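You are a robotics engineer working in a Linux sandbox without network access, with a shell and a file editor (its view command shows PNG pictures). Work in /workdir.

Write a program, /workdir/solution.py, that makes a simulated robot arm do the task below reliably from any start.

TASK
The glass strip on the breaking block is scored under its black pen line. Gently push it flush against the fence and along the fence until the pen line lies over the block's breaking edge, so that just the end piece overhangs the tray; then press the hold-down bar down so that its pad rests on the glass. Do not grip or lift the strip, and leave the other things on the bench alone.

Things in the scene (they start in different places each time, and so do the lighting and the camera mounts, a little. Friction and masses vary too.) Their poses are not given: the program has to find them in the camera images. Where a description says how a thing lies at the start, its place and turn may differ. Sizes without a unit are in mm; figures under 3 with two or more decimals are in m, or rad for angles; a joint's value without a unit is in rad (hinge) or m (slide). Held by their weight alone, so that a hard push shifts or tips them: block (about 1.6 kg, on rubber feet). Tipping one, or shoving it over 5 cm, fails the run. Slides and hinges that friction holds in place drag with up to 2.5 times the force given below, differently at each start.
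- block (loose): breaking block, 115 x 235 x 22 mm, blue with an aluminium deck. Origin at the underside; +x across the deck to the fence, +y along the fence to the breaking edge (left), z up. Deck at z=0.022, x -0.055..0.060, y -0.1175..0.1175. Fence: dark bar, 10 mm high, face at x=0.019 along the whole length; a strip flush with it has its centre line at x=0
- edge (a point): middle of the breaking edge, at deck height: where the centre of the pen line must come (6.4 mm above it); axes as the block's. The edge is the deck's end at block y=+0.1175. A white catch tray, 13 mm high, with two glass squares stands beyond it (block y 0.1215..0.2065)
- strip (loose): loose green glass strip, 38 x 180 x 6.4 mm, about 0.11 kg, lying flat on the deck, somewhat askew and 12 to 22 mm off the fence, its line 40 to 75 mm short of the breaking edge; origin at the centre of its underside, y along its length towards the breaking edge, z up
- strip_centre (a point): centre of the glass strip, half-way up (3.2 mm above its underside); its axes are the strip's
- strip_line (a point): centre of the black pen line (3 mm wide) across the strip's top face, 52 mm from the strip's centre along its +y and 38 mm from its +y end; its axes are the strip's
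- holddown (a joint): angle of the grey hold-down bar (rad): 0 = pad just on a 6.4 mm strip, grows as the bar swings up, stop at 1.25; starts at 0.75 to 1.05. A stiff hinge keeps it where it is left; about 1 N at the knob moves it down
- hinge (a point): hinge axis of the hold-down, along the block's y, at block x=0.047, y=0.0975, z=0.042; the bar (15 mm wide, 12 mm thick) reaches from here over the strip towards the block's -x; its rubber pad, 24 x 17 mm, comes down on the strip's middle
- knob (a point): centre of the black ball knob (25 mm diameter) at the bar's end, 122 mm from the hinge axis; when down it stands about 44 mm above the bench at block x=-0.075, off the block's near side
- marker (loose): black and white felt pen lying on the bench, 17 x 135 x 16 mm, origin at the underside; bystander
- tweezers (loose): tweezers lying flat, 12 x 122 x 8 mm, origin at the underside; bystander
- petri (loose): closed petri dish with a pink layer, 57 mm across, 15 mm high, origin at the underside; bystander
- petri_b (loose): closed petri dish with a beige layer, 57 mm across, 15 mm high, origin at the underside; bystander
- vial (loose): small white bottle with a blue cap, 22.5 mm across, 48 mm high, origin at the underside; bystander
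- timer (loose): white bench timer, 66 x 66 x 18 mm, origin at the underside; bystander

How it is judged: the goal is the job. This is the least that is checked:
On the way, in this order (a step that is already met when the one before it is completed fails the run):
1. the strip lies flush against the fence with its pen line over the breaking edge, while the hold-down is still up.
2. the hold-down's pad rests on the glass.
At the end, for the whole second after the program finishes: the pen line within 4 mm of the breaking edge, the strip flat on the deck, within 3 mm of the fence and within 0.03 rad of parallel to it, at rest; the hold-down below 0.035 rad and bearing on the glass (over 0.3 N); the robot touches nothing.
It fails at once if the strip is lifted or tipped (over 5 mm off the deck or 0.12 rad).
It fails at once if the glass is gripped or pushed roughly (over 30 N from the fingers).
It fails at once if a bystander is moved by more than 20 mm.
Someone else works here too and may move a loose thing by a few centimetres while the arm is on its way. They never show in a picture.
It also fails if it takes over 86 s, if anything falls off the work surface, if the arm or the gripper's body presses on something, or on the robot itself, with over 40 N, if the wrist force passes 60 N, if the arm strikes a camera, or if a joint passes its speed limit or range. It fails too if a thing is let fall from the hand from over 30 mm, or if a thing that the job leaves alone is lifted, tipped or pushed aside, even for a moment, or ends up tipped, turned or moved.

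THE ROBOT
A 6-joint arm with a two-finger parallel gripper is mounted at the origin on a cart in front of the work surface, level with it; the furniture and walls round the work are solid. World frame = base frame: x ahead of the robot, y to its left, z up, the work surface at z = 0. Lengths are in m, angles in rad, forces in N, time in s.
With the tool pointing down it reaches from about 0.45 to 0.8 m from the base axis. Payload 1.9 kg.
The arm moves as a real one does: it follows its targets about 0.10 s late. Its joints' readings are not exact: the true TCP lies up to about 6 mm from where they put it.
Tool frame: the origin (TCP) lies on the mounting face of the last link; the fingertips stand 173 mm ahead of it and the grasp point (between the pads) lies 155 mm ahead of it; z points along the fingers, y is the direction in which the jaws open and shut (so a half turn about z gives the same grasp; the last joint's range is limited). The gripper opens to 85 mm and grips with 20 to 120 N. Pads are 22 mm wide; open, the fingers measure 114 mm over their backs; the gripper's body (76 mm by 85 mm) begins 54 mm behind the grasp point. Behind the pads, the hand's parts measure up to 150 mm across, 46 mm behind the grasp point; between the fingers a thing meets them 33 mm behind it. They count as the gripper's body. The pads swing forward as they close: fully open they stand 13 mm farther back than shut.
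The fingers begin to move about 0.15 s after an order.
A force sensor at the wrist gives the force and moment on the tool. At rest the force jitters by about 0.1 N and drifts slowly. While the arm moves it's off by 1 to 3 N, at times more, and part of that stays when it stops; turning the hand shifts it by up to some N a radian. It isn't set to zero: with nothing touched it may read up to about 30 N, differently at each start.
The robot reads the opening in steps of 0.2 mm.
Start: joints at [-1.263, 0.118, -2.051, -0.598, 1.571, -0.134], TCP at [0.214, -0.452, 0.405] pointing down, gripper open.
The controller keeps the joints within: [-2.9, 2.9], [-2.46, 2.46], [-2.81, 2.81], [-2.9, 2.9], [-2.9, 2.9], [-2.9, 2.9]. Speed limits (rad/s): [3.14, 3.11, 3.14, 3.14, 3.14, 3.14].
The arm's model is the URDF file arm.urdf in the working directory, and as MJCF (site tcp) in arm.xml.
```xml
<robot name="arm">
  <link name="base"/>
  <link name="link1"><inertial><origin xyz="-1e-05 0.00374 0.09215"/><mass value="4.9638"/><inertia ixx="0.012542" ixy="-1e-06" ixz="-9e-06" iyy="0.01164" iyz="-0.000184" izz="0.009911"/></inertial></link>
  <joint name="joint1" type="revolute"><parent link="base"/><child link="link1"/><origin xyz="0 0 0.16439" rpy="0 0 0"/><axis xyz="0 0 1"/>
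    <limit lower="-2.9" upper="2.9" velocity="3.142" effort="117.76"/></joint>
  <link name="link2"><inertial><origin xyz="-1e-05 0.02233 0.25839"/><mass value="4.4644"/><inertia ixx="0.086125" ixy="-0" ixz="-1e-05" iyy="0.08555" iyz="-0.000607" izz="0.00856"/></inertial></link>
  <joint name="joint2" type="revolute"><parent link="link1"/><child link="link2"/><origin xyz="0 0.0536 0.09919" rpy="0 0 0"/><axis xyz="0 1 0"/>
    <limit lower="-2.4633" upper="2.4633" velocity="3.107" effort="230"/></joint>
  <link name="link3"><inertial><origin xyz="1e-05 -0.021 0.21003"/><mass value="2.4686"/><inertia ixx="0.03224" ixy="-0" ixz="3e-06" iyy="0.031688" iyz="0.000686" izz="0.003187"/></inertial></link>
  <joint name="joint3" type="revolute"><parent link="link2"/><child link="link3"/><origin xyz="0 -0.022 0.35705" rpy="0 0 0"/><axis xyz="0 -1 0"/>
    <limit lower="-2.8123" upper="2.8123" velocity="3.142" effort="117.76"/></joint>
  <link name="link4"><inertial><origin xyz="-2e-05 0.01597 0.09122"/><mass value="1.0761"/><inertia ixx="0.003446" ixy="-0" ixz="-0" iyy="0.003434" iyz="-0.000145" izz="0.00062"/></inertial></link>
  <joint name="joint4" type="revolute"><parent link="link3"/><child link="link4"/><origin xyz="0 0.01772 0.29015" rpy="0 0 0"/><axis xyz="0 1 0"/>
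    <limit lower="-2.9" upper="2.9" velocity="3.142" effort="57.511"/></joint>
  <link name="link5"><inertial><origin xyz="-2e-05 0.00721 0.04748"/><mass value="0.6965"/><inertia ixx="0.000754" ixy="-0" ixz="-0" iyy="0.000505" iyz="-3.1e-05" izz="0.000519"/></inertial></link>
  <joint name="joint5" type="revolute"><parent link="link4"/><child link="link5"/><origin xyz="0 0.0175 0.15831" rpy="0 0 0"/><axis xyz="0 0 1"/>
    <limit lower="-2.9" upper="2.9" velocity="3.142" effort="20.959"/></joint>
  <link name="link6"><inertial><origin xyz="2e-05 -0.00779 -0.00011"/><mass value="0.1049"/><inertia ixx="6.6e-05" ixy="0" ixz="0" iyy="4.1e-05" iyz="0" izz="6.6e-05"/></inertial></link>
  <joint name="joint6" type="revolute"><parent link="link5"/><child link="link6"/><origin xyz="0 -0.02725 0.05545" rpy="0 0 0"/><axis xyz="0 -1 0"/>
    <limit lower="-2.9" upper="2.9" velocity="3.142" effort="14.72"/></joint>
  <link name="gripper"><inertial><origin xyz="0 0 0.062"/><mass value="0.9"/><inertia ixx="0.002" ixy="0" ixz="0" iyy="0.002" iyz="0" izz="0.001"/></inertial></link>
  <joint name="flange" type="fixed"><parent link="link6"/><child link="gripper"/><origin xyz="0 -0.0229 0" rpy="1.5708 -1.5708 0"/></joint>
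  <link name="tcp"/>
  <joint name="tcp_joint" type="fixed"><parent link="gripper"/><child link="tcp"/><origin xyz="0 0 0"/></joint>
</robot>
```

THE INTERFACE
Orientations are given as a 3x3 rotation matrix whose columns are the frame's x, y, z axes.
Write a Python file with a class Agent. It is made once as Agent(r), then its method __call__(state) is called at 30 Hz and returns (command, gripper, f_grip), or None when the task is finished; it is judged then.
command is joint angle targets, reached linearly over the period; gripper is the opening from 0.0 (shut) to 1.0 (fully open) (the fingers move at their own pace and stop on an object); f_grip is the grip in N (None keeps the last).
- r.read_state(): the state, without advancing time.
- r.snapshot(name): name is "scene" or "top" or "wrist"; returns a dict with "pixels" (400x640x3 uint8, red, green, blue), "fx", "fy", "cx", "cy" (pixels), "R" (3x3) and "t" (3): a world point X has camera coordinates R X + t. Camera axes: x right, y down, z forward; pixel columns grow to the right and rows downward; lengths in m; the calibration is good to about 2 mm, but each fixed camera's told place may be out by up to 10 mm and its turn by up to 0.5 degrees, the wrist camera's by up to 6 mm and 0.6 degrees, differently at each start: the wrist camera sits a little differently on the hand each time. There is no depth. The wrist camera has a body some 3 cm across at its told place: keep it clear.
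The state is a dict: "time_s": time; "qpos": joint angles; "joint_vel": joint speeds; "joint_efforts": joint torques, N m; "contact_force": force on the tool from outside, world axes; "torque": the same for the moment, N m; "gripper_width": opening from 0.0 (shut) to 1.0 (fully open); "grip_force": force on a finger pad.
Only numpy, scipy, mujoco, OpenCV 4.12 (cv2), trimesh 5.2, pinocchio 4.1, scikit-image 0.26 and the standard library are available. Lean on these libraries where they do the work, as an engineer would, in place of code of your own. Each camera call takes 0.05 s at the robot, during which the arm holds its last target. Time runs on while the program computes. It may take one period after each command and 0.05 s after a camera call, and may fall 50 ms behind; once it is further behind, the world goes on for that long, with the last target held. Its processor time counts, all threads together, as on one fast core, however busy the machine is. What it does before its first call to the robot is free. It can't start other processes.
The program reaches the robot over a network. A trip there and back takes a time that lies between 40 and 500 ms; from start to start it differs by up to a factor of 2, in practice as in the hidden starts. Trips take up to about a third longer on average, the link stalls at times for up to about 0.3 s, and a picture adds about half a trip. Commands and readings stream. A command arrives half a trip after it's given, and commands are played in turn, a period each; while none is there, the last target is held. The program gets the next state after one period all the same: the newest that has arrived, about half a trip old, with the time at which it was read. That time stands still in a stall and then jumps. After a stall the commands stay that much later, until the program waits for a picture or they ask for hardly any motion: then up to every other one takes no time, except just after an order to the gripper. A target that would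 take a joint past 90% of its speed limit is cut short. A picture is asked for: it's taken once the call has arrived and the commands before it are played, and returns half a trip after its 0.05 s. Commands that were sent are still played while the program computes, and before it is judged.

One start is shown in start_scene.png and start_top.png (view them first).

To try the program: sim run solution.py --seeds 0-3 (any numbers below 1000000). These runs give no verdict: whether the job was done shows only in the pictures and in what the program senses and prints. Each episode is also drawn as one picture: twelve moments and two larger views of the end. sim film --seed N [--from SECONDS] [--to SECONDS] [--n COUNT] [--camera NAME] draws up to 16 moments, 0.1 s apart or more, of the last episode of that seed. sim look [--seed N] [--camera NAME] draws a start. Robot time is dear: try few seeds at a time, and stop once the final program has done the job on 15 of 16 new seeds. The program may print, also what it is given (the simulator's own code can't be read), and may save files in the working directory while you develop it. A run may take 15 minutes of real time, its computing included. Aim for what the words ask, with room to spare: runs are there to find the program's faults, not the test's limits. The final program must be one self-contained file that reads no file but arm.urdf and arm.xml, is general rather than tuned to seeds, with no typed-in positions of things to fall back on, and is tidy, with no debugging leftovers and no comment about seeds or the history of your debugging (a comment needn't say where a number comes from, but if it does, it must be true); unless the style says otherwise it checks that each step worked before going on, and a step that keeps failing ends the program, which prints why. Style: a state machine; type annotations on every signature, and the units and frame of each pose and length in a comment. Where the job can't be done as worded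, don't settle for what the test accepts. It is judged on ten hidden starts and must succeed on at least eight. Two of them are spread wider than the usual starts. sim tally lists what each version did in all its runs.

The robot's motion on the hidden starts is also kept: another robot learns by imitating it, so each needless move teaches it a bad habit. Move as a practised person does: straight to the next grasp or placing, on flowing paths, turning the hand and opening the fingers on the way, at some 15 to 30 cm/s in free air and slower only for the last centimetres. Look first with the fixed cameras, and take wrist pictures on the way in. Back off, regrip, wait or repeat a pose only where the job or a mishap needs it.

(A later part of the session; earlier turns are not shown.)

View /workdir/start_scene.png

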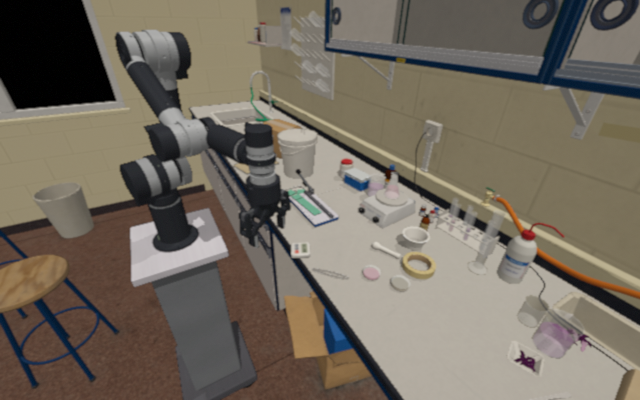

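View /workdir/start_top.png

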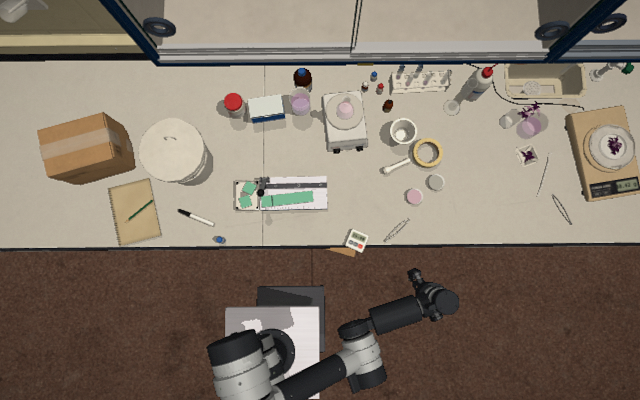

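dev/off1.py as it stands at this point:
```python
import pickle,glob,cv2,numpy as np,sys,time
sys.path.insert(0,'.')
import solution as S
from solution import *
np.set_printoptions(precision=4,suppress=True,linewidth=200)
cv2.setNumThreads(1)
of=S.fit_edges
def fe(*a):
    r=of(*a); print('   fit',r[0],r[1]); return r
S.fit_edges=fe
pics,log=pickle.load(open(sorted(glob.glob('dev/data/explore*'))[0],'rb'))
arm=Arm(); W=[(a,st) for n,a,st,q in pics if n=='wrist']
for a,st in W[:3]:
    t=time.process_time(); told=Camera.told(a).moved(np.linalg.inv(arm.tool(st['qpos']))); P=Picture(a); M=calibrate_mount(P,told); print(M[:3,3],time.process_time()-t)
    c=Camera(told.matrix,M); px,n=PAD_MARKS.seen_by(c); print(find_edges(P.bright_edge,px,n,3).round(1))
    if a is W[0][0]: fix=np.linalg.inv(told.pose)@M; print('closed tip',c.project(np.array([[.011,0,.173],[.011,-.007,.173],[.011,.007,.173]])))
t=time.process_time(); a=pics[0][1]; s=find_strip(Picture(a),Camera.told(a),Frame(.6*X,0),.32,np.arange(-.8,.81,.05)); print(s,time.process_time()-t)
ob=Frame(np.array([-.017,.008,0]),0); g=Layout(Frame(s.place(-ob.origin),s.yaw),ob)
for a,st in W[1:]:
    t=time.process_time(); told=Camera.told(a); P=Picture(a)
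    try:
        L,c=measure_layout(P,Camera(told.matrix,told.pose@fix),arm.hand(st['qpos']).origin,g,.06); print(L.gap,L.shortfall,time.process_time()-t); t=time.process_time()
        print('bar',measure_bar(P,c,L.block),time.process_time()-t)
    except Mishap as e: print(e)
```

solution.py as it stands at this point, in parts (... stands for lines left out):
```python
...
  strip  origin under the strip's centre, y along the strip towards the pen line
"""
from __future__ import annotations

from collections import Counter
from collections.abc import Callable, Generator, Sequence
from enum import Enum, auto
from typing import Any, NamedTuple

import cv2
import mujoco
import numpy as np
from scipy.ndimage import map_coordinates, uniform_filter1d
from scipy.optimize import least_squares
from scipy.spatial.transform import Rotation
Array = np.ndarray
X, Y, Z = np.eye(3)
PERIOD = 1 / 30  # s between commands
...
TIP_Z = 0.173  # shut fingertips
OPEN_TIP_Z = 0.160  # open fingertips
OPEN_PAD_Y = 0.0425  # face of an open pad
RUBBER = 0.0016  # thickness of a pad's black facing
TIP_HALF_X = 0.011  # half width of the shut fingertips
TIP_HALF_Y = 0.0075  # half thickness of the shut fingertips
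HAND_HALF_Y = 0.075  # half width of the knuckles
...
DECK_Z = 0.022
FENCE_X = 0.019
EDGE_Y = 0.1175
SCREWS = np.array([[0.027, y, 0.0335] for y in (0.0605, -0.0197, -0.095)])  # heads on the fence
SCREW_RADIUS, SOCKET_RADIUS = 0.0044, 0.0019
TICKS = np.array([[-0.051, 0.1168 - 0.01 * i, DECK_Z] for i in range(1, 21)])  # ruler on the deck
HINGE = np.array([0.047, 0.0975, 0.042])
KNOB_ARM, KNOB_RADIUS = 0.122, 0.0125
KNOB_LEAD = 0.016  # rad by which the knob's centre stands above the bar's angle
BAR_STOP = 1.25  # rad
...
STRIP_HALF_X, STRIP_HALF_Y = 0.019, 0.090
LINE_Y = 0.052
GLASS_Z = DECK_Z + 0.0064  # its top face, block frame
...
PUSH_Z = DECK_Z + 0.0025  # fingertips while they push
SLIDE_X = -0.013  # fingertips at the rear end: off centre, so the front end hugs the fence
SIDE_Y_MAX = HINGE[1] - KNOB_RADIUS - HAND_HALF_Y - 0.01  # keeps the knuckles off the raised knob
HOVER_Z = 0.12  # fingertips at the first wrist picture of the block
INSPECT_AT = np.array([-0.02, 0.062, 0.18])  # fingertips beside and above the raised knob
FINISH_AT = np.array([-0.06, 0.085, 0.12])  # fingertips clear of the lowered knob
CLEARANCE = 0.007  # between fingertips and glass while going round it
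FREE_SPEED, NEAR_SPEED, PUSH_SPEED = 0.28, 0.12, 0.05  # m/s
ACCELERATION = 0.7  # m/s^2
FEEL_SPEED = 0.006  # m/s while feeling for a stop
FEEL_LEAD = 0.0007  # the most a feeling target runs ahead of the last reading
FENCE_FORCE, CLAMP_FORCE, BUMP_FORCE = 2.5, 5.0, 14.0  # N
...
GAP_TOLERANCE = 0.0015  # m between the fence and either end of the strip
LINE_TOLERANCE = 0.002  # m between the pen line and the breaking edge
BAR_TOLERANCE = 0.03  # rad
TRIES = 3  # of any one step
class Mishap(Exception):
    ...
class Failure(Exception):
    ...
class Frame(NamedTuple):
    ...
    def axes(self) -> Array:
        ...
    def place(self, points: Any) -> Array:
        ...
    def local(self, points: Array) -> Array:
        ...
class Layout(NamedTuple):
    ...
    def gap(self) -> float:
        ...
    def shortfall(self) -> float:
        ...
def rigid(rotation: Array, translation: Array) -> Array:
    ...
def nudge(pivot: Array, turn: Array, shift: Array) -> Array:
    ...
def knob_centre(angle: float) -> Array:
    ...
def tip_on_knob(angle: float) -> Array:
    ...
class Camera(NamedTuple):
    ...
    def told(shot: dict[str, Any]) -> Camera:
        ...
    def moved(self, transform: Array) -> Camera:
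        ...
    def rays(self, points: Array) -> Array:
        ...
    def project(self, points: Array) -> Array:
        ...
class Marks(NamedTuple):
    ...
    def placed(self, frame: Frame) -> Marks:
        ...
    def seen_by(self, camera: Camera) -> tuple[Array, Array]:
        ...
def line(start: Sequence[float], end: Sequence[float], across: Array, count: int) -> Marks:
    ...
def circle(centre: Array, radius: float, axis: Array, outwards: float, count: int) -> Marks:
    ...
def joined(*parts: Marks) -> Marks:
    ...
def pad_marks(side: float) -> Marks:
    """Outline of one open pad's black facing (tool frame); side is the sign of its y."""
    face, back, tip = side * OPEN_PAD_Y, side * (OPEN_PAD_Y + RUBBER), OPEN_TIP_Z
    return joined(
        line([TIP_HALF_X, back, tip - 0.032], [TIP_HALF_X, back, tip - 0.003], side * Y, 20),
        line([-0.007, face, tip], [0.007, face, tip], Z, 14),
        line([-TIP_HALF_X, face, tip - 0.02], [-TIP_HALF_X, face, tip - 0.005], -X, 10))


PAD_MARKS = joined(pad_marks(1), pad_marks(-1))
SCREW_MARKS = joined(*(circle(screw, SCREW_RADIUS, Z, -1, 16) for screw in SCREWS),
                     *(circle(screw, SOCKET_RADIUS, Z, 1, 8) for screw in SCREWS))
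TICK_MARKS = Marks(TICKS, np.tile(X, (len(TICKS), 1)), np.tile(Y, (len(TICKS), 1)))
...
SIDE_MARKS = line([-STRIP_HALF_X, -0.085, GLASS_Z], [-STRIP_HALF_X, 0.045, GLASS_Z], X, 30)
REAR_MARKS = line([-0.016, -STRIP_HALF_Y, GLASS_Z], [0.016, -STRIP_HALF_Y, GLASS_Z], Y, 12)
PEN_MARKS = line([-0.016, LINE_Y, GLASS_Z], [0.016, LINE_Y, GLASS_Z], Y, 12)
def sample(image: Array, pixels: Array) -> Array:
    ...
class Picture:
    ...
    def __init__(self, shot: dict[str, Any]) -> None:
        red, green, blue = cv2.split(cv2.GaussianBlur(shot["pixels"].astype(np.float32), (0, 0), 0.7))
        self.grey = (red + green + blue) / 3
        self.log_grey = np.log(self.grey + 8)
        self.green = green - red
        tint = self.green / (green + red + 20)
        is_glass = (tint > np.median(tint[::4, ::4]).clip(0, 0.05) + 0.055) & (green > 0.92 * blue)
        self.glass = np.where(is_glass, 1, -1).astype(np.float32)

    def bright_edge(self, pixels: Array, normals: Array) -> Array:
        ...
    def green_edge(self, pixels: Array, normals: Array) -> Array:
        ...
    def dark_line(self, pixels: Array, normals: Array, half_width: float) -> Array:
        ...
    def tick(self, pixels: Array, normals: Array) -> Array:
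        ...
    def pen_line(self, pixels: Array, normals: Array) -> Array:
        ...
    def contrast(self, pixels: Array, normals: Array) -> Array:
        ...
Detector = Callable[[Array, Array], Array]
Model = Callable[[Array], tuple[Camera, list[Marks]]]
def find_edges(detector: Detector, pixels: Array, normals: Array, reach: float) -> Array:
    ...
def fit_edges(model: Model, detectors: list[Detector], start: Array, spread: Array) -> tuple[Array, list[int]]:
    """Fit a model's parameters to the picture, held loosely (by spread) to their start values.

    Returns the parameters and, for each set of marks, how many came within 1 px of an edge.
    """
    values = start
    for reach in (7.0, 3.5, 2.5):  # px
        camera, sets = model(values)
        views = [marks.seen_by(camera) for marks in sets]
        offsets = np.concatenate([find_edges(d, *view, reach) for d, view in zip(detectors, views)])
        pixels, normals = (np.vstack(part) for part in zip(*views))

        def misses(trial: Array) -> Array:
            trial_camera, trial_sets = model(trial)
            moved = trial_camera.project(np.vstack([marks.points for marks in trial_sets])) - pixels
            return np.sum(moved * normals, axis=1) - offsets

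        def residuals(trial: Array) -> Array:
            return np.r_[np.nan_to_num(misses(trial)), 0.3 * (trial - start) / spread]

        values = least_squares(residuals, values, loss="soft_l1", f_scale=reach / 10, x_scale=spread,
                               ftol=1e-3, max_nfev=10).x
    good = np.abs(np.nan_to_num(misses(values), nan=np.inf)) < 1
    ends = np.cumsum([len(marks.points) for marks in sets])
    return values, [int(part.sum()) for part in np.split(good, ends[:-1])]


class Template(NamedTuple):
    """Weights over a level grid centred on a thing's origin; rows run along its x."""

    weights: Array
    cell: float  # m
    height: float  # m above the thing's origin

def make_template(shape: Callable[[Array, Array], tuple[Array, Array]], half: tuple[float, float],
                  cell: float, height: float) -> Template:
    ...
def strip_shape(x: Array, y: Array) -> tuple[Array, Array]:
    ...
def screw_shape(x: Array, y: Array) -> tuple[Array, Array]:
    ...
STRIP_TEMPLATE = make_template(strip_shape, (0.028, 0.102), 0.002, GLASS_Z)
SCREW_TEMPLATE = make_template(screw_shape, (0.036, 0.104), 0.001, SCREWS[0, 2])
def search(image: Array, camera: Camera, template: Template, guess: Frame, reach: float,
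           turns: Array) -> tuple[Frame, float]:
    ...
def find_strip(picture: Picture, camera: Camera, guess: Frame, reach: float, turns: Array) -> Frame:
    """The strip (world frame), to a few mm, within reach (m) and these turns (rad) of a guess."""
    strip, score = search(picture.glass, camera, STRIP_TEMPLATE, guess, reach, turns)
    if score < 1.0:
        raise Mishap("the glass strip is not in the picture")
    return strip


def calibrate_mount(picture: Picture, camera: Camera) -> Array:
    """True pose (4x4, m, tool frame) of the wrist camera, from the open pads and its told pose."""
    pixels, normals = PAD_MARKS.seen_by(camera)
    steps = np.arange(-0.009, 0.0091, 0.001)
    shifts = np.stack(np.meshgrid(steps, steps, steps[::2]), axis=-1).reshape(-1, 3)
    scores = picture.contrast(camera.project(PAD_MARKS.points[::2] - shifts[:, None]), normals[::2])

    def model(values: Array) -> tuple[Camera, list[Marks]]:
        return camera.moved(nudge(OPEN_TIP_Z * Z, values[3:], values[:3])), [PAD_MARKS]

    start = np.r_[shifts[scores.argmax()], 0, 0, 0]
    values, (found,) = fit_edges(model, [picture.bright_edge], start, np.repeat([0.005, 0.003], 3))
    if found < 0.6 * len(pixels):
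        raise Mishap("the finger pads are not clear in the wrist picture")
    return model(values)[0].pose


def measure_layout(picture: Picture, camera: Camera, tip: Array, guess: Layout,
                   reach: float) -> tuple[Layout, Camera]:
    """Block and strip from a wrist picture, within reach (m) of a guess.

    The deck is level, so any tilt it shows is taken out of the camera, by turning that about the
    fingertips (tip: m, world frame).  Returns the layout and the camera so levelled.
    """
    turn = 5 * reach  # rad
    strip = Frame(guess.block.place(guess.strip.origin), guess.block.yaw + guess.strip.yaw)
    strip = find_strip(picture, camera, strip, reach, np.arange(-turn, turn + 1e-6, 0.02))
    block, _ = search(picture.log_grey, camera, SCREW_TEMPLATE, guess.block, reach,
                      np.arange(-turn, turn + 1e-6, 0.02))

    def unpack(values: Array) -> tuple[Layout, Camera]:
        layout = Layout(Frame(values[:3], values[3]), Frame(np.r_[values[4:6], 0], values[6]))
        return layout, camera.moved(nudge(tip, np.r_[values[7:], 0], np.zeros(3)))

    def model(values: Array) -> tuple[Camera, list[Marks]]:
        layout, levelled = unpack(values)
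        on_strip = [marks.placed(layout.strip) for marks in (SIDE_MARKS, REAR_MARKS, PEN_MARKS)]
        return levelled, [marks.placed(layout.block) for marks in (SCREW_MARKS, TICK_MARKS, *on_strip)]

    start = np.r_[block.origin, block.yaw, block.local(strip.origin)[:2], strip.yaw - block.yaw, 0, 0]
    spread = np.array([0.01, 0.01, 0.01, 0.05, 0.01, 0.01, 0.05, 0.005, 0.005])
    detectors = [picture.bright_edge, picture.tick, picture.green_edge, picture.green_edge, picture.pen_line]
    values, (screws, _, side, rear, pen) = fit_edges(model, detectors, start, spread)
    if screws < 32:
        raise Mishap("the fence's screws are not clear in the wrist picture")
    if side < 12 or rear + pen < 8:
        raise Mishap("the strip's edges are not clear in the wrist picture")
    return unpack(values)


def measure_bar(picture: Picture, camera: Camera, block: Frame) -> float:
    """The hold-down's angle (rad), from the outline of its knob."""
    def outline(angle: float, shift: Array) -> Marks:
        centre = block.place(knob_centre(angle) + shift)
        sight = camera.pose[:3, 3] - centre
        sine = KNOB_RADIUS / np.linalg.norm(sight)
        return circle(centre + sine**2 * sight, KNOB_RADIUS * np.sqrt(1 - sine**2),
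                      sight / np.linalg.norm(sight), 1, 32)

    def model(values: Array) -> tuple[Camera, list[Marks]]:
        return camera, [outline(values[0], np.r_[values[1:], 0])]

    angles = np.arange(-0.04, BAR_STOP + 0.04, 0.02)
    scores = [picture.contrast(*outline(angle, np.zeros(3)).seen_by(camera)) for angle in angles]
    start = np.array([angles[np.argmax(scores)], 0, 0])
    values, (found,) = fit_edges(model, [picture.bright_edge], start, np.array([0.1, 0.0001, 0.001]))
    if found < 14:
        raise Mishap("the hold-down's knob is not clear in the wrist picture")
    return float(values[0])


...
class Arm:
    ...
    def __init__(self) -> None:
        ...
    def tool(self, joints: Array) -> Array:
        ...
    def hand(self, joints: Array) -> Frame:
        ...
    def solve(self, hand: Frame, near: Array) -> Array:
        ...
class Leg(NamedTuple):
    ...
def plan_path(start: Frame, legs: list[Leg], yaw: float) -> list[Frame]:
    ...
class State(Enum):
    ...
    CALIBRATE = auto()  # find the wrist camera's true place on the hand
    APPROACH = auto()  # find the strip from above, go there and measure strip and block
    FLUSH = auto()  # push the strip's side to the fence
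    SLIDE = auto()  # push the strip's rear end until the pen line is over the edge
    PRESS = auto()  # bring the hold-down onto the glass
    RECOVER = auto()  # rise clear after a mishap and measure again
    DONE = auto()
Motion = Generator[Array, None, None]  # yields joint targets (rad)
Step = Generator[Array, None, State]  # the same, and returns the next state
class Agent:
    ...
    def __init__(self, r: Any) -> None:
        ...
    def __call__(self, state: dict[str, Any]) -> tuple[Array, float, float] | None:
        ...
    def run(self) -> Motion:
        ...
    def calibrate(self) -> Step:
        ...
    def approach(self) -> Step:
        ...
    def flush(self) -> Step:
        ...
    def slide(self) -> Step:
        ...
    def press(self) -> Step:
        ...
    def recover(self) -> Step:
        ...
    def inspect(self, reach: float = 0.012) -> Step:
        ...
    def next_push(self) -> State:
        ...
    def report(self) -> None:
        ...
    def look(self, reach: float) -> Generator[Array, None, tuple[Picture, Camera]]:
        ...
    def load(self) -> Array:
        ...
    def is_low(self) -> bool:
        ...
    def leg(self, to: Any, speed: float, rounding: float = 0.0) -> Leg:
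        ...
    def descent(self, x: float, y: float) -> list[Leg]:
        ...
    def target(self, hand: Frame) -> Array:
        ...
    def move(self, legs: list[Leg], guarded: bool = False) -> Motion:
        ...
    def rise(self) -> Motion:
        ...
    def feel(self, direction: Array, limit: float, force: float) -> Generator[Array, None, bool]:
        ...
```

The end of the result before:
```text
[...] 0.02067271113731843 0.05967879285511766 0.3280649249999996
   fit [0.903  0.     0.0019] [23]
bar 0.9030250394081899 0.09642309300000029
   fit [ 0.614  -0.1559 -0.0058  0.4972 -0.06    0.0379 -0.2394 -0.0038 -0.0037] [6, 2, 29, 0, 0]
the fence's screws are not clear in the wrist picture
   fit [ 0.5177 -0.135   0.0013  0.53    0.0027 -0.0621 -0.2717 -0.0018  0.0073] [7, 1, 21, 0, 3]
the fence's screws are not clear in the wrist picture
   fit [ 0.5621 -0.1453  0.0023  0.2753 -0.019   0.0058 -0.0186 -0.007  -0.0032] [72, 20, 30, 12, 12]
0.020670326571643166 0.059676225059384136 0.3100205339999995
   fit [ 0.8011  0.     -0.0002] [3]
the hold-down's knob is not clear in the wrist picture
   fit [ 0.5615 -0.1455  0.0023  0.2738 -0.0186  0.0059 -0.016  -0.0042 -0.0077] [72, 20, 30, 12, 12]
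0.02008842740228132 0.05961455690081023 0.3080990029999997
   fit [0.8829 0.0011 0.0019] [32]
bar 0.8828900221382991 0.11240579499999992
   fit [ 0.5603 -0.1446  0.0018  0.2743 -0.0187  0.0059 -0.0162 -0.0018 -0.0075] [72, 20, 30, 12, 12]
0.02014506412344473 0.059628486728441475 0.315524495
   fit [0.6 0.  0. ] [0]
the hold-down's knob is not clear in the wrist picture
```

```bash
cd /workdir; cat > dev/off2.py <<'E'
import pickle,glob,cv2,numpy as np,sys,time
sys.path.insert(0,'.')
from solution import *
pics,log=pickle.load(open(sorted(glob.glob('dev/data/explore*'))[0],'rb'))
arm=Arm(); W=[(a,st) for n,a,st,q in pics if n=='wrist']
a,st=W[1]; told=Camera.told(a).moved(np.linalg.inv(arm.tool(st['qpos']))); P=Picture(a); M=calibrate_mount(P,told); c=Camera(told.matrix,M)
def zoom(a,x0,x1,pts,f=7):
    im=cv2.resize((255*(a['pixels'][260:380,x0:x1,::-1]/150.).clip(0,1)**.6).astype(np.uint8),None,fx=f,fy=f,interpolation=cv2.INTER_CUBIC)
    for p in c.project(pts): cv2.circle(im,tuple(np.round((p-[x0,260]+.5)*f-.5).astype(int)),2,(0,0,255),-1)
    return im
box=lambda z,ys:np.array([[x,y,zz] for x in (.011,-.011) for y in ys for zz in (z,z-.0375)])
pts=np.vstack([PAD_MARKS.points,box(.16,(.0425,-.0425,.0495,-.0495))])
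cv2.imwrite('/tmp/a.png',np.hstack([zoom(a,45,150,pts),zoom(a,395,470,pts),zoom(W[5][0],225,315,box(.173,(0,.007,-.007))[:6])]))
E
python dev/off2.py
```

View /tmp/a.png

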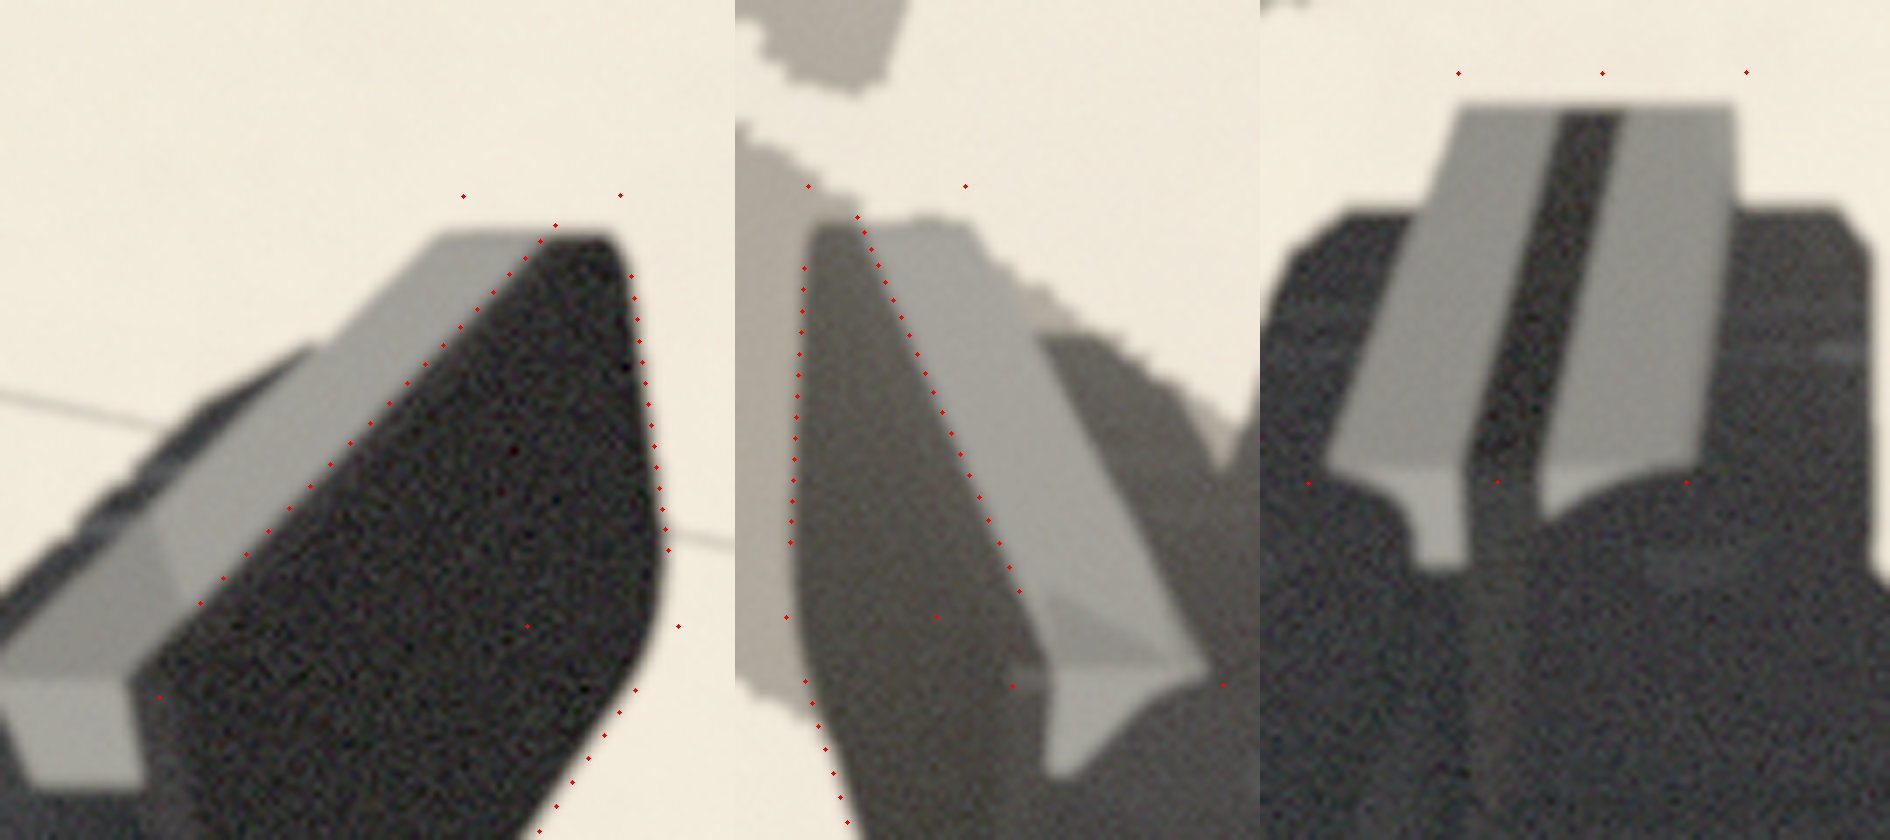

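```bash
cd /workdir; cat > dev/off3.py <<'E'
exec(open('dev/off1.py').read().split('for a,st in W[:3]')[0])
a,st=W[0]; told=Camera.told(a).moved(np.linalg.inv(arm.tool(st['qpos']))); fix=np.linalg.inv(told.pose)@calibrate_mount(Picture(a),told)
g=Frame(np.array([.546,-.133,0]),.25)
for a,st in W[1:]:
    told=Camera.told(a); P=Picture(a); c=Camera(told.matrix,told.pose@fix)
    print([(round(t,2),round(search(P.log_grey,c,SCREW_TEMPLATE,g,.06,[t])[1],2)) for t in np.arange(-.3,.3,.02).tolist()])
E
OMP_NUM_THREADS=1 python dev/off3.py
```

```text
   fit [ 0.0024  0.0042  0.0015 -0.0015 -0.0006  0.0039] [76]
[(-0.3, 0.17), (-0.28, 0.15), (-0.26, 0.15), (-0.24, 0.15), (-0.22, 0.16), (-0.2, 0.15), (-0.18, 0.15), (-0.16, 0.16), (-0.14, 0.16), (-0.12, 0.15), (-0.1, 0.14), (-0.08, 0.15), (-0.06, 0.15), (-0.04, 0.16), (-0.02, 0.17), (0.0, 0.19), (0.02, 0.25), (0.04, 0.2), (0.06, 0.21), (0.08, 0.21), (0.1, 0.18), (0.12, 0.16), (0.14, 0.19), (0.16, 0.15), (0.18, 0.17), (0.2, 0.18), (0.22, 0.17), (0.24, 0.18), (0.26, 0.16), (0.28, 0.16)]
[(-0.3, 0.25), (-0.28, 0.25), (-0.26, 0.24), (-0.24, 0.24), (-0.22, 0.26), (-0.2, 0.23), (-0.18, 0.21), (-0.16, 0.21), (-0.14, 0.21), (-0.12, 0.2), (-0.1, 0.18), (-0.08, 0.16), (-0.06, 0.17), (-0.04, 0.19), (-0.02, 0.21), (0.0, 0.22), (0.02, 0.33), (0.04, 0.25), (0.06, 0.2), (0.08, 0.18), (0.1, 0.18), (0.12, 0.18), (0.14, 0.19), (0.16, 0.19), (0.18, 0.2), (0.2, 0.22), (0.22, 0.25), (0.24, 0.31), (0.26, 0.28), (0.28, 0.21)]
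[(-0.3, 0.27), (-0.28, 0.26), (-0.26, 0.24), (-0.24, 0.26), (-0.22, 0.27), (-0.2, 0.25), (-0.18, 0.29), (-0.16, 0.27), (-0.14, 0.28), (-0.12, 0.29), (-0.1, 0.29), (-0.08, 0.27), (-0.06, 0.27), (-0.04, 0.29), (-0.02, 0.3), (0.0, 0.29), (0.02, 0.29), (0.04, 0.29), (0.06, 0.28), (0.08, 0.28), (0.1, 0.27), (0.12, 0.27), (0.14, 0.29), (0.16, 0.27), (0.18, 0.28), (0.2, 0.26), (0.22, 0.27), (0.24, 0.28), (0.26, 0.3), (0.28, 0.32)]
[(-0.3, 0.2), (-0.28, 0.2), (-0.26, 0.22), (-0.24, 0.22), (-0.22, 0.21), (-0.2, 0.2), (-0.18, 0.22), (-0.16, 0.22), (-0.14, 0.22), (-0.12, 0.22), (-0.1, 0.24), (-0.08, 0.22), (-0.06, 0.22), (-0.04, 0.23), (-0.02, 0.22), (0.0, 0.28), (0.02, 0.29), (0.04, 0.22), (0.06, 0.2), (0.08, 0.19), (0.1, 0.22), (0.12, 0.24), (0.14, 0.22), (0.16, 0.23), (0.18, 0.28), (0.2, 0.29), (0.22, 0.26), (0.24, 0.19), (0.26, 0.21), (0.28, 0.22)]
[(-0.3, 0.16), (-0.28, 0.15), (-0.26, 0.13), (-0.24, 0.13), (-0.22, 0.12), (-0.2, 0.1), (-0.18, 0.11), (-0.16, 0.14), (-0.14, 0.17), (-0.12, 0.16), (-0.1, 0.11), (-0.08, 0.09), (-0.06, 0.13), (-0.04, 0.11), (-0.02, 0.13), (0.0, 0.15), (0.02, 0.28), (0.04, 0.23), (0.06, 0.12), (0.08, 0.12), (0.1, 0.13), (0.12, 0.15), (0.14, 0.15), (0.16, 0.17), (0.18, 0.19), (0.2, 0.16), (0.22, 0.14), (0.24, 0.1), (0.26, 0.12), (0.28, 0.13)]
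[(-0.3, 0.26), (-0.28, 0.26), (-0.26, 0.26), (-0.24, 0.25), (-0.22, 0.24), (-0.2, 0.21), (-0.18, 0.22), (-0.16, 0.2), (-0.14, 0.21), (-0.12, 0.21), (-0.1, 0.21), (-0.08, 0.2), (-0.06, 0.22), (-0.04, 0.22), (-0.02, 0.23), (0.0, 0.22), (0.02, 0.31), (0.04, 0.25), (0.06, 0.19), (0.08, 0.21), (0.1, 0.21), (0.12, 0.24), (0.14, 0.27), (0.16, 0.26), (0.18, 0.24), (0.2, 0.26), (0.22, 0.28), (0.24, 0.23), (0.26, 0.23), (0.28, 0.26)]
```

```bash
cd /workdir; cat > /tmp/ed.py <<'E'
s=open('solution.py').read()
a=s.index('class Template(NamedTuple)'); b=s.index('def calibrate_mount')
s=s[:a]+'''def plan_view(image: Array, camera: Camera, frame: Frame, height: float, half: Array, cell: float,
              outside: float) -> tuple[Array, Callable[[Array], Array]]:
    """An image redrawn on a level grid, and the map from (row, column) back to the world frame.

    The grid lies at a height (m) over the frame and spans +-half (m) in its x (rows) and y
    (columns), in square cells (m).
    """
    def to_world(index: Array) -> Array:
        return frame.place(np.c_[cell * index - half, np.full(len(index), height)])

    first, column, row = camera.rays(to_world(np.array([[0, 0], [0, 1], [1, 0]])))
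    rows, columns = (2 * half / cell).astype(int).tolist()
    plan = cv2.warpPerspective(image, np.c_[column - first, row - first, first], (columns, rows),
                               flags=cv2.INTER_LINEAR | cv2.WARP_INVERSE_MAP, borderValue=outside)
    return plan, to_world


def find_strip(picture: Picture, camera: Camera, guess: Frame, reach: float, turns: Array) -> Frame:
    """The strip (world frame), to a few mm, within reach (m) and these turns (rad) of a guess.

    It is where a box of its size holds the most green and a band round that box the least.
    """
    cell, band = 0.002, 0.008
    size = np.array([STRIP_HALF_X, STRIP_HALF_Y])
    inner, outer = (tuple((2 * (half[::-1] / cell).astype(int) + 1).tolist()) for half in (size, size + band))
    best, best_score = guess, -np.inf
    for yaw in guess.yaw + turns:
        plan, to_world = plan_view(picture.glass, camera, Frame(guess.origin, yaw), GLASS_Z,
                                   size + band + reach, cell, 0.0)
        box, wide = (cv2.boxFilter(plan, -1, shape, normalize=False) for shape in (inner, outer))
        _, score, _, (column, row) = cv2.minMaxLoc(2 * box - wide)
        if score > best_score:
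            best, best_score = Frame(to_world(np.array([[row, column]]))[0] - GLASS_Z * Z, yaw), score
    if best_score < 0.45 * np.prod(inner):
        raise Mishap("the glass strip is not in the picture")
    return best


def find_block(picture: Picture, camera: Camera, guess: Frame, reach: float) -> Frame:
    """The block (world frame), to a few mm, from the fence's screws within reach (m) of a guess."""
    cell = 0.0007
    plan, to_world = plan_view(picture.log_grey, camera, guess, SCREWS[0, 2],
                               np.array([0.06, 0.11]) + reach, cell, np.log(255))
    radius = cell * np.hypot(*np.mgrid[-10:11, -10:11])
    head = ((radius > SOCKET_RADIUS) & (radius < SCREW_RADIUS)).astype(np.float32)
    surround = (np.abs(radius - 0.0063) < cell / 2).astype(np.uint8)
    glint = cv2.filter2D(plan, -1, head / head.sum()) - cv2.dilate(plan, surround)
    peaks = np.argwhere((glint > 0.1) & (glint == cv2.dilate(glint, np.ones((15, 15), np.uint8))))
    spots = to_world(peaks[np.argsort(-glint[tuple(peaks.T)])[:10]])

    def misfit(block: Frame) -> float:
        distances = np.linalg.norm(block.place(SCREWS)[:, None] - spots, axis=2).min(axis=1)
        return distances.clip(0, 0.006).sum() + 0.04 * np.linalg.norm(block.origin - guess.origin)

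    blocks = []
    for front, back in permutations(spots, 2):
        yaw = float(np.arctan2(back[0] - front[0], front[1] - back[1]))
        if abs(yaw - guess.yaw) < 0.5:
            blocks += [Frame(Frame((front + back) / 2, yaw).place(-(one + other) / 2), yaw)
                       for one, other in combinations(SCREWS, 2)]
    if not blocks:
        raise Mishap("the fence's screws are not in the wrist picture")
    return min(blocks, key=misfit)


'''+s[b:]
s=s.replace('''    block, _ = search(picture.log_grey, camera, SCREW_TEMPLATE, guess.block, reach,
                      np.arange(-turn, turn + 1e-6, 0.02))
''','''    block = find_block(picture, camera, guess.block, reach)
''')
s=s.replace("from typing import","from itertools import combinations, permutations\nfrom typing import")
s=s.replace('''line([-0.007, face, tip], [0.007, face, tip], Z, 14),
        line([-TIP_HALF_X, face, tip - 0.02], [-TIP_HALF_X, face, tip - 0.005], -X, 10))''','''line([-0.006, face, tip], [0.006, face, tip], Z, 14),
        line([-0.0107, face, tip - 0.02], [-0.0107, face, tip - 0.007], -X, 10))''').replace("back, tip - 0.003]","back, tip - 0.005]")
open('solution.py','w').write(s)
E
python /tmp/ed.py; OMP_NUM_THREADS=1 python dev/off1.py
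```

```text
   fit [ 0.0024  0.0043  0.0015 -0.002  -0.0005  0.0038] [84]
[0.0723 0.0169 0.0328] 0.27472454199999996
[-0.   0.   0.1 -0.   0.1 -0.  -0.2  0.  -0.1 -0.1 -0.  -0.1 -0.2 -0.1 -0.2 -0.3 -0.2 -0.2 -0.2 -0.3 -0.5 -0.3 -0.   0.1  0.1  0.2  0.3 -0.4 -0.4 -0.2 -0.   0.1  0.3  0.3 -0.4 -0.3 -0.7 -0.5 -0.3
 -0.2 -0.4 -0.5 -0.4 -0.3 -0.1 -0.1 -0.1 -0.   0.1 -0.  -0.1 -0.2 -0.1 -0.1 -0.  -0.  -0.  -0.1 -0.2 -0.2 -0.2 -0.3 -0.1 -0.2  0.2 -0.1  0.1  0.  -0.2  0.1  0.1  0.2  2.5  nan  nan  nan -0.4 -0.2
 -0.4 -0.4 -0.5 -0.5 -0.4 -0.4 -0.4 -0.4 -0.5 -0.5]
closed tip [[273.4875 270.277 ]
 [252.9468 270.3632]
 [294.0289 270.1908]]
   fit [ 0.0024  0.0042  0.0015 -0.004  -0.0011  0.0018] [88]
[0.0724 0.0165 0.0327] 0.14373308099999993
[-0.1 -0.   0.  -0.1  0.  -0.  -0.1  0.1 -0.  -0.1  0.1 -0.1 -0.2 -0.  -0.1 -0.2 -0.2  0.  -0.1 -0.1 -0.2 -0.  -0.1 -0.1 -0.   0.1  0.1  0.  -0.  -0.  -0.1  0.1  0.1  0.2 -0.5 -0.5 -0.5 -0.5 -0.5
 -0.5 -0.6 -0.4 -0.   0.  -0.1 -0.1  0.  -0.   0.1  0.  -0.2 -0.2 -0.1 -0.1 -0.2 -0.1 -0.  -0.1 -0.2 -0.2 -0.3 -0.3 -0.1  0.1  0.  -0.1 -0.   0.1 -0.  -0.   0.1 -0.  -0.   0.  -0.1  0.   0.1 -0.
 -0.4 -0.4 -0.3 -0.4 -0.4 -0.4 -0.4 -0.4 -0.4 -0.3]
   fit [ 0.0024  0.0042  0.0014 -0.0034 -0.0008  0.0025] [88]
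[0.0723 0.0166 0.0327] 0.13434249900000017
[-0.   0.   0.  -0.1 -0.  -0.1 -0.2  0.1 -0.1 -0.1 -0.1 -0.1 -0.1 -0.  -0.1 -0.2 -0.2 -0.  -0.2 -0.2 -0.2 -0.1 -0.1 -0.1  0.   0.1  0.1  0.  -0.   0.   0.3  0.2 -0.  -0.  -0.4 -0.4 -0.4 -0.3 -0.2
 -0.3 -0.4 -0.3 -0.3 -0.2 -0.1 -0.1  0.  -0.   0.1  0.  -0.1 -0.2 -0.1 -0.1 -0.  -0.1 -0.1 -0.2 -0.2 -0.2 -0.3 -0.3 -0.2  0.2 -0.  -0.1 -0.   0.1 -0.   0.   0.1 -0.  -0.   0.  -0.1  0.   0.1 -0.
 -0.5 -0.4 -0.3 -0.4 -0.4 -0.5 -0.5 -0.4 -0.5 -0.4]
Frame(origin=array([ 0.5289, -0.1296,  0.    ]), yaw=np.float64(0.2500000000000009)) 0.22462594599999997
   fit [ 0.5619 -0.1452  0.0023  0.2754 -0.019   0.0058 -0.0188 -0.0062 -0.0031] [72, 20, 30, 12, 12]
0.02067280682562391 0.05967904513251282 0.30282057799999995
   fit [0.9032 0.     0.0019] [23]
bar 0.9031665422349028 0.095984246
   fit [ 0.5609 -0.1447  0.0014  0.2763 -0.0191  0.0057 -0.0182 -0.0069 -0.0032] [72, 18, 30, 12, 12]
0.020778471738621497 0.05985784669585142 0.2845840420000001
   fit [-0.04  0.    0.  ] [0]
the hold-down's knob is not clear in the wrist picture
   fit [ 0.5608 -0.1448  0.0013  0.2768 -0.0206 -0.0756 -0.0186 -0.0083 -0.0021] [48, 15, 13, 0, 0]
the strip's edges are not clear in the wrist picture
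   fit [ 0.562  -0.1453  0.0023  0.2754 -0.019   0.0058 -0.0186 -0.0068 -0.0035] [72, 20, 30, 12, 12]
0.0206704395943714 0.05967658597236296 0.30436490299999974
   fit [ 0.8011  0.     -0.0002] [3]
the hold-down's knob is not clear in the wrist picture
   fit [ 0.5615 -0.1455  0.0024  0.274  -0.0186  0.0059 -0.0161 -0.0038 -0.0074] [72, 20, 30, 12, 12]
0.020089378368299632 0.059614861465129045 0.30817323100000005
   fit [0.8828 0.0011 0.0019] [32]
bar 0.8827943513320563 0.13310840400000012
   fit [ 0.5604 -0.1446  0.0018  0.2744 -0.0187  0.0059 -0.0163 -0.0014 -0.0072] [72, 20, 30, 12, 12]
0.02014703391600854 0.05962868680348344 0.2906364850000003
   fit [0.6 0.  0. ] [0]
the hold-down's knob is not clear in the wrist picture
```

```bash
cd /workdir; cat > /tmp/ed.py <<'E'
s=open('solution.py').read()
s=s.replace('''self.glass = np.where(is_glass, 1, -1).astype(np.float32)''','''self.glass = np.where(is_glass, 1, -1).astype(np.float32)  # 0 where black things may hide it
        self.glass[self.grey < 0.25 * np.median(self.grey[::4, ::4])] = 0''')
s=s.replace('''        box, wide = (cv2.boxFilter(plan, -1, shape, normalize=False) for shape in (inner, outer))
''','''        box, wide = (cv2.boxFilter(plan, -1, shape, normalize=False, borderType=cv2.BORDER_CONSTANT)
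                     for shape in (inner, outer))
''')
open('solution.py','w').write(s)
E
python /tmp/ed.py
cat > dev/off3.py <<'E'
exec(open('dev/off1.py').read().split('for a,st in W[:3]')[0])
a,st=W[0]; told=Camera.told(a).moved(np.linalg.inv(arm.tool(st['qpos']))); fix=np.linalg.inv(told.pose)@calibrate_mount(Picture(a),told)
g=Layout(Frame(np.array([.546,-.133,0]),.25),Frame(np.array([-.017,.008,0]),0))
for a,st in (W[1],W[5]):
    told=Camera.told(a); P=Picture(a); L,c=measure_layout(P,Camera(told.matrix,told.pose@fix),arm.hand(st['qpos']).origin,g,.06)
    def model(v):
        centre=L.block.place(knob_centre(v[0])+v[1]*Y); sight=c.pose[:3,3]-centre; sine=v[2]/np.linalg.norm(sight)
        return c,[circle(centre+sine**2*sight,v[2]*np.sqrt(1-sine**2),sight/np.linalg.norm(sight),1,32)]
    for gam in (1,2.2):
        P.grey=cv2.GaussianBlur((255*(a['pixels']/255)**gam).mean(2),(0,0),.7)
        fe(model,[P.bright_edge],np.array([.9,0,.0125]),np.array([.1,.001,.001]))
import cProfile,pstats
pr=cProfile.Profile(); pr.enable(); P=Picture(a); measure_layout(P,Camera(told.matrix,told.pose@fix),arm.hand(st['qpos']).origin,g,.06); pr.disable(); pstats.Stats(pr).sort_stats('cumtime').print_stats(22)
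E
OMP_NUM_THREADS=1 python dev/off3.py | cut -c1-150
```

```text
   fit [ 0.0024  0.0043  0.0015 -0.002  -0.0005  0.0038] [84]
   fit [ 0.5619 -0.1452  0.0023  0.2754 -0.019   0.0058 -0.0189 -0.0062 -0.003 ] [72, 20, 30, 12, 12]
   fit [0.9036 0.0015 0.0122] [24]
   fit [0.9034 0.0014 0.0125] [21]
   fit [ 0.5615 -0.1455  0.0024  0.274  -0.0186  0.0059 -0.0161 -0.0038 -0.0074] [72, 20, 30, 12, 12]
   fit [0.8989 0.0014 0.0123] [32]
   fit [0.8995 0.0013 0.0126] [29]
   fit [ 0.5615 -0.1455  0.0024  0.274  -0.0186  0.0059 -0.0161 -0.0038 -0.0074] [72, 20, 30, 12, 12]
         46344 function calls (46322 primitive calls) in 0.267 seconds

   Ordered by: cumulative time
   List reduced from 320 to 22 due to restriction <22>

   ncalls  tottime  percall  cumtime  percall filename:lineno(function)
        1    0.001    0.001    0.260    0.260 /workdir/solution.py:406(measure_layout)
        1    0.000    0.000    0.176    0.176 <string>:8(fe)
        1    0.000    0.000    0.174    0.174 /workdir/solution.py:296(fit_edges)
      132    0.002    0.000    0.126    0.001 /workdir/solution.py:313(residuals)
      133    0.003    0.000    0.113    0.001 /workdir/solution.py:308(misses)
      136    0.001    0.000    0.102    0.001 /workdir/solution.py:422(model)
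        1    0.001    0.001    0.061    0.061 /workdir/solution.py:362(find_block)
     1088    0.014    0.000    0.056    0.000 /workdir/solution.py:187(placed)
        1    0.054    0.054    0.054    0.054 {filter2D}
      137    0.002    0.000    0.045    0.000 /workdir/solution.py:418(unpack)
```

```bash
cd /workdir; cat > /tmp/ed.py <<'E'
s=open('solution.py').read()
a=s.index('    values = start\n'); b=s.index('def plan_view')
s=s[:a]+'''    def project(trial: Array) -> Array:
        camera, sets = model(trial)
        return camera.project(np.vstack([marks.points for marks in sets]))

    values, hold = start, np.diag(0.3 / spread)
    for reach in (7.0, 3.5, 2.5):  # px
        camera, sets = model(values)
        views = [marks.seen_by(camera) for marks in sets]
        offsets = np.concatenate([find_edges(d, *view, reach) for d, view in zip(detectors, views)])
        pixels, normals = (np.vstack(part) for part in zip(*views))
        slopes = np.stack([np.sum((project(values + step) - pixels) * normals, axis=1) / 1e-6
                           for step in 1e-6 * np.eye(len(values))], axis=1)
        seen = np.isfinite(offsets)
        matrix, wanted = np.vstack([slopes[seen], hold]), np.r_[offsets[seen], hold @ (start - values)]
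        change = least_squares(lambda x: matrix @ x - wanted, np.zeros(len(values)), lambda x: matrix.copy(),
                               loss="soft_l1", f_scale=reach / 10, x_scale=spread, ftol=1e-4).x
        values = values + change
    good = seen & (np.abs(slopes @ change - np.nan_to_num(offsets)) < 1)
    ends = np.cumsum([len(marks.points) for marks in sets])
    return values, [int(part.sum()) for part in np.split(good, ends[:-1])]


'''+s[b:]
s=s.replace('''    radius = cell * np.hypot(*np.mgrid[-10:11, -10:11])
    head = ((radius > SOCKET_RADIUS) & (radius < SCREW_RADIUS)).astype(np.float32)
    surround = (np.abs(radius - 0.0063) < cell / 2).astype(np.uint8)
    glint = cv2.filter2D(plan, -1, head / head.sum()) - cv2.dilate(plan, surround)
''','''    surround = (np.abs(np.hypot(*np.mgrid[-9:10, -9:10]) - 9) < 0.5).astype(np.uint8)
    glint = cv2.blur(plan, (11, 11)) - cv2.dilate(plan, surround)  # a head outshines all the fence round it
''')
a=s.index('    def outline('); b=s.index('    if found < 14')
s=s[:a]+'''    def model(values: Array) -> tuple[Camera, list[Marks]]:
        angle, aside, radius = values
        centre = block.place(knob_centre(angle) + aside * Y)
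        sight = camera.pose[:3, 3] - centre
        distance = np.linalg.norm(sight)
        sine = radius / distance
        return camera, [circle(centre + sine**2 * sight, radius * np.sqrt(1 - sine**2), sight / distance, 1, 32)]

    starts = [np.array([angle, 0, KNOB_RADIUS]) for angle in np.arange(-0.04, BAR_STOP + 0.04, 0.03)]
    start = max(starts, key=lambda values: picture.contrast(*model(values)[1][0].seen_by(camera)))
    values, (found,) = fit_edges(model, [picture.bright_edge], start, np.array([0.1, 0.002, 0.0003]))
'''+s[b:]
open('solution.py','w').write(s)
E
python /tmp/ed.py;  OMP_NUM_THREADS=1 python dev/off1.py | grep -v '^ \?\[\?[ -]*[0-9]\.[0-9 ] '
cat > dev/wrap_tail.py <<'E'

import pickle as _pk, time as _tm
_Base=Agent
class _Rob:
    def __init__(s,r): s.r=r; s.pics=[]
    def read_state(s): return s.r.read_state()
    def snapshot(s,n):
        a=s.r.snapshot(n); s.pics.append((n,a,s.r.read_state(),s.ag.hand.origin.copy(),s.ag.hand.yaw,s.ag.joints.copy())); return a
_ml=measure_layout
def measure_layout(p,c,tip,g,reach):
    L,cc=_ml(p,c,tip,g,reach); print('     block',L.block.origin.round(4),round(L.block.yaw,4),'strip',L.strip.origin[:2].round(4),round(L.strip.yaw,4),'tip',L.block.local(tip).round(4),'tilt',cv2.Rodrigues(cc.pose[:3,:3]@c.pose[:3,:3].T)[0].ravel().round(4)); return L,cc
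class Agent(_Base):
    def __init__(s,r):
        s.rob=_Rob(r); s.rob.ag=s; s.log=[]; super().__init__(s.rob)
    def __call__(s,st):
        o=super().__call__(st)
        s.log.append((st,s.hand.origin.copy(),s.rest_force.copy(),None if s.layout is None else (s.layout.block.origin,s.layout.block.yaw),len(s.rob.pics)))
        if o is None:
            f='dev/data/run_%.4f_%.4f.pkl'%(s.rob.pics[0][1]['fx'],s.rob.pics[0][1]['cx']); print(f,s.mount_fix[:3,3].round(4),cv2.Rodrigues(s.mount_fix[:3,:3])[0].ravel().round(4)); _pk.dump((s.rob.pics,s.log),open(f,'wb'))
        return o
E
cat solution.py dev/wrap_tail.py > dev/logged.py; sim run dev/logged.py --seeds 1
```

```text
   fit [ 0.0024  0.0043  0.0015 -0.002  -0.0005  0.0038] [84]
[0.0723 0.0169 0.0328] 0.12770832599999982
closed tip [[273.4874 270.2771]
 [252.9467 270.3633]
 [294.0288 270.1908]]
   fit [ 0.0024  0.0042  0.0015 -0.004  -0.0011  0.0018] [88]
[0.0724 0.0165 0.0327] 0.08794255799999995
   fit [ 0.0024  0.0042  0.0014 -0.0034 -0.0008  0.0025] [88]
[0.0723 0.0166 0.0327] 0.09141275399999982
Frame(origin=array([ 0.5289, -0.1296,  0.    ]), yaw=np.float64(0.2500000000000009)) 0.22890997400000002
   fit [ 0.5619 -0.1452  0.0023  0.2754 -0.019   0.0058 -0.0188 -0.0061 -0.0031] [72, 20, 30, 12, 12]
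0.020672805300406393 0.059678974284588654 0.1264854190000002
   fit [0.9036 0.0015 0.0122] [24]
bar 0.903569445963207 0.06035602100000004
   fit [ 0.5609 -0.1447  0.0014  0.2763 -0.0191  0.0057 -0.0182 -0.0069 -0.0032] [72, 18, 30, 12, 12]
0.020778458913914655 0.059857792469940684 0.10713821600000006
   fit [-0.04    0.      0.0125] [0]
the hold-down's knob is not clear in the wrist picture
   fit [ 0.5608 -0.1448  0.0013  0.2768 -0.0192  0.0056 -0.0179 -0.0084 -0.002 ] [48, 15, 21, 12, 0]
0.02076866189429091 0.05995607544298637 0.13211308999999982
   fit [-0.04    0.      0.0125] [0]
the hold-down's knob is not clear in the wrist picture
   fit [ 0.562  -0.1453  0.0023  0.2754 -0.019   0.0058 -0.0186 -0.0068 -0.0035] [72, 20, 30, 12, 12]
0.02067072709540133 0.05967680322214056 0.1300486369999998
   fit [ 0.8034 -0.0004  0.0125] [3]
the hold-down's knob is not clear in the wrist picture
   fit [ 0.5615 -0.1455  0.0024  0.274  -0.0186  0.0059 -0.0161 -0.0038 -0.0074] [72, 20, 30, 12, 12]
0.02008942990142215 0.05961498717724302 0.12836534500000019
   fit [0.8988 0.0014 0.0123] [32]
bar 0.8988416291684649 0.056414909999999985
   fit [ 0.5604 -0.1446  0.0018  0.2744 -0.0187  0.0059 -0.0163 -0.0014 -0.0072] [72, 20, 30, 12, 12]
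0.020147144250522806 0.059628698829430594 0.08316878900000013
   fit [0.62   0.     0.0125] [0]
the hold-down's knob is not clear in the wrist picture
seed 1: ran (14.98 s, 0.28 s of it while the program computed)
  peaks (forces smoothed over 0.04 s; joint_speed as a share of its limit): {'wrist_N': 11.48, 'joint_speed': 0.26}
  printed:
         block [ 0.5607 -0.1448  0.0022] 0.2744 strip [-0.0187  0.0059] -0.017 tip [-0.0448  0.0107  0.1178] tilt [-0.0023 -0.0072  0.    ]
      2.8 s: gap to fence 20.2 mm, line short of edge 59.6 mm, hold-down 1.250 rad
         block [ 0.5598 -0.1441  0.0017] 0.2754 strip [0.0002 0.0077] 0.0014 tip [-0.029  -0.0009  0.0249] tilt [-0.0011 -0.0058  0.    ]
      5.2 s: gap to fence -0.1 mm, line short of edge 57.8 mm, hold-down 1.250 rad
         block [ 0.5615 -0.1454  0.0031] 0.2749 strip [0.0004 0.0649] 0.0 tip [-0.0213  0.0636  0.1786] tilt [-0.0061 -0.0056 -0.    ]
      9.5 s: gap to fence -0.4 mm, line short of edge 0.6 mm, hold-down 0.903 rad
         block [ 0.5609 -0.1443  0.0026] 0.2742 strip [0.0001 0.0649] 0.0011 tip [-0.0597  0.0837  0.1205] tilt [-0.0012 -0.0017 -0.    ]
     13.3 s: gap to fence -0.0 mm, line short of edge 0.6 mm, hold-down 0.005 rad
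    Done.
    dev/data/run_445.2429_322.5919.pkl [ 0.0042 -0.0028  0.0008] [-0.0006  0.001   0.0041]
seed 1 drawn, picture: /workdir/pics/film_2_1.png
1 run
```

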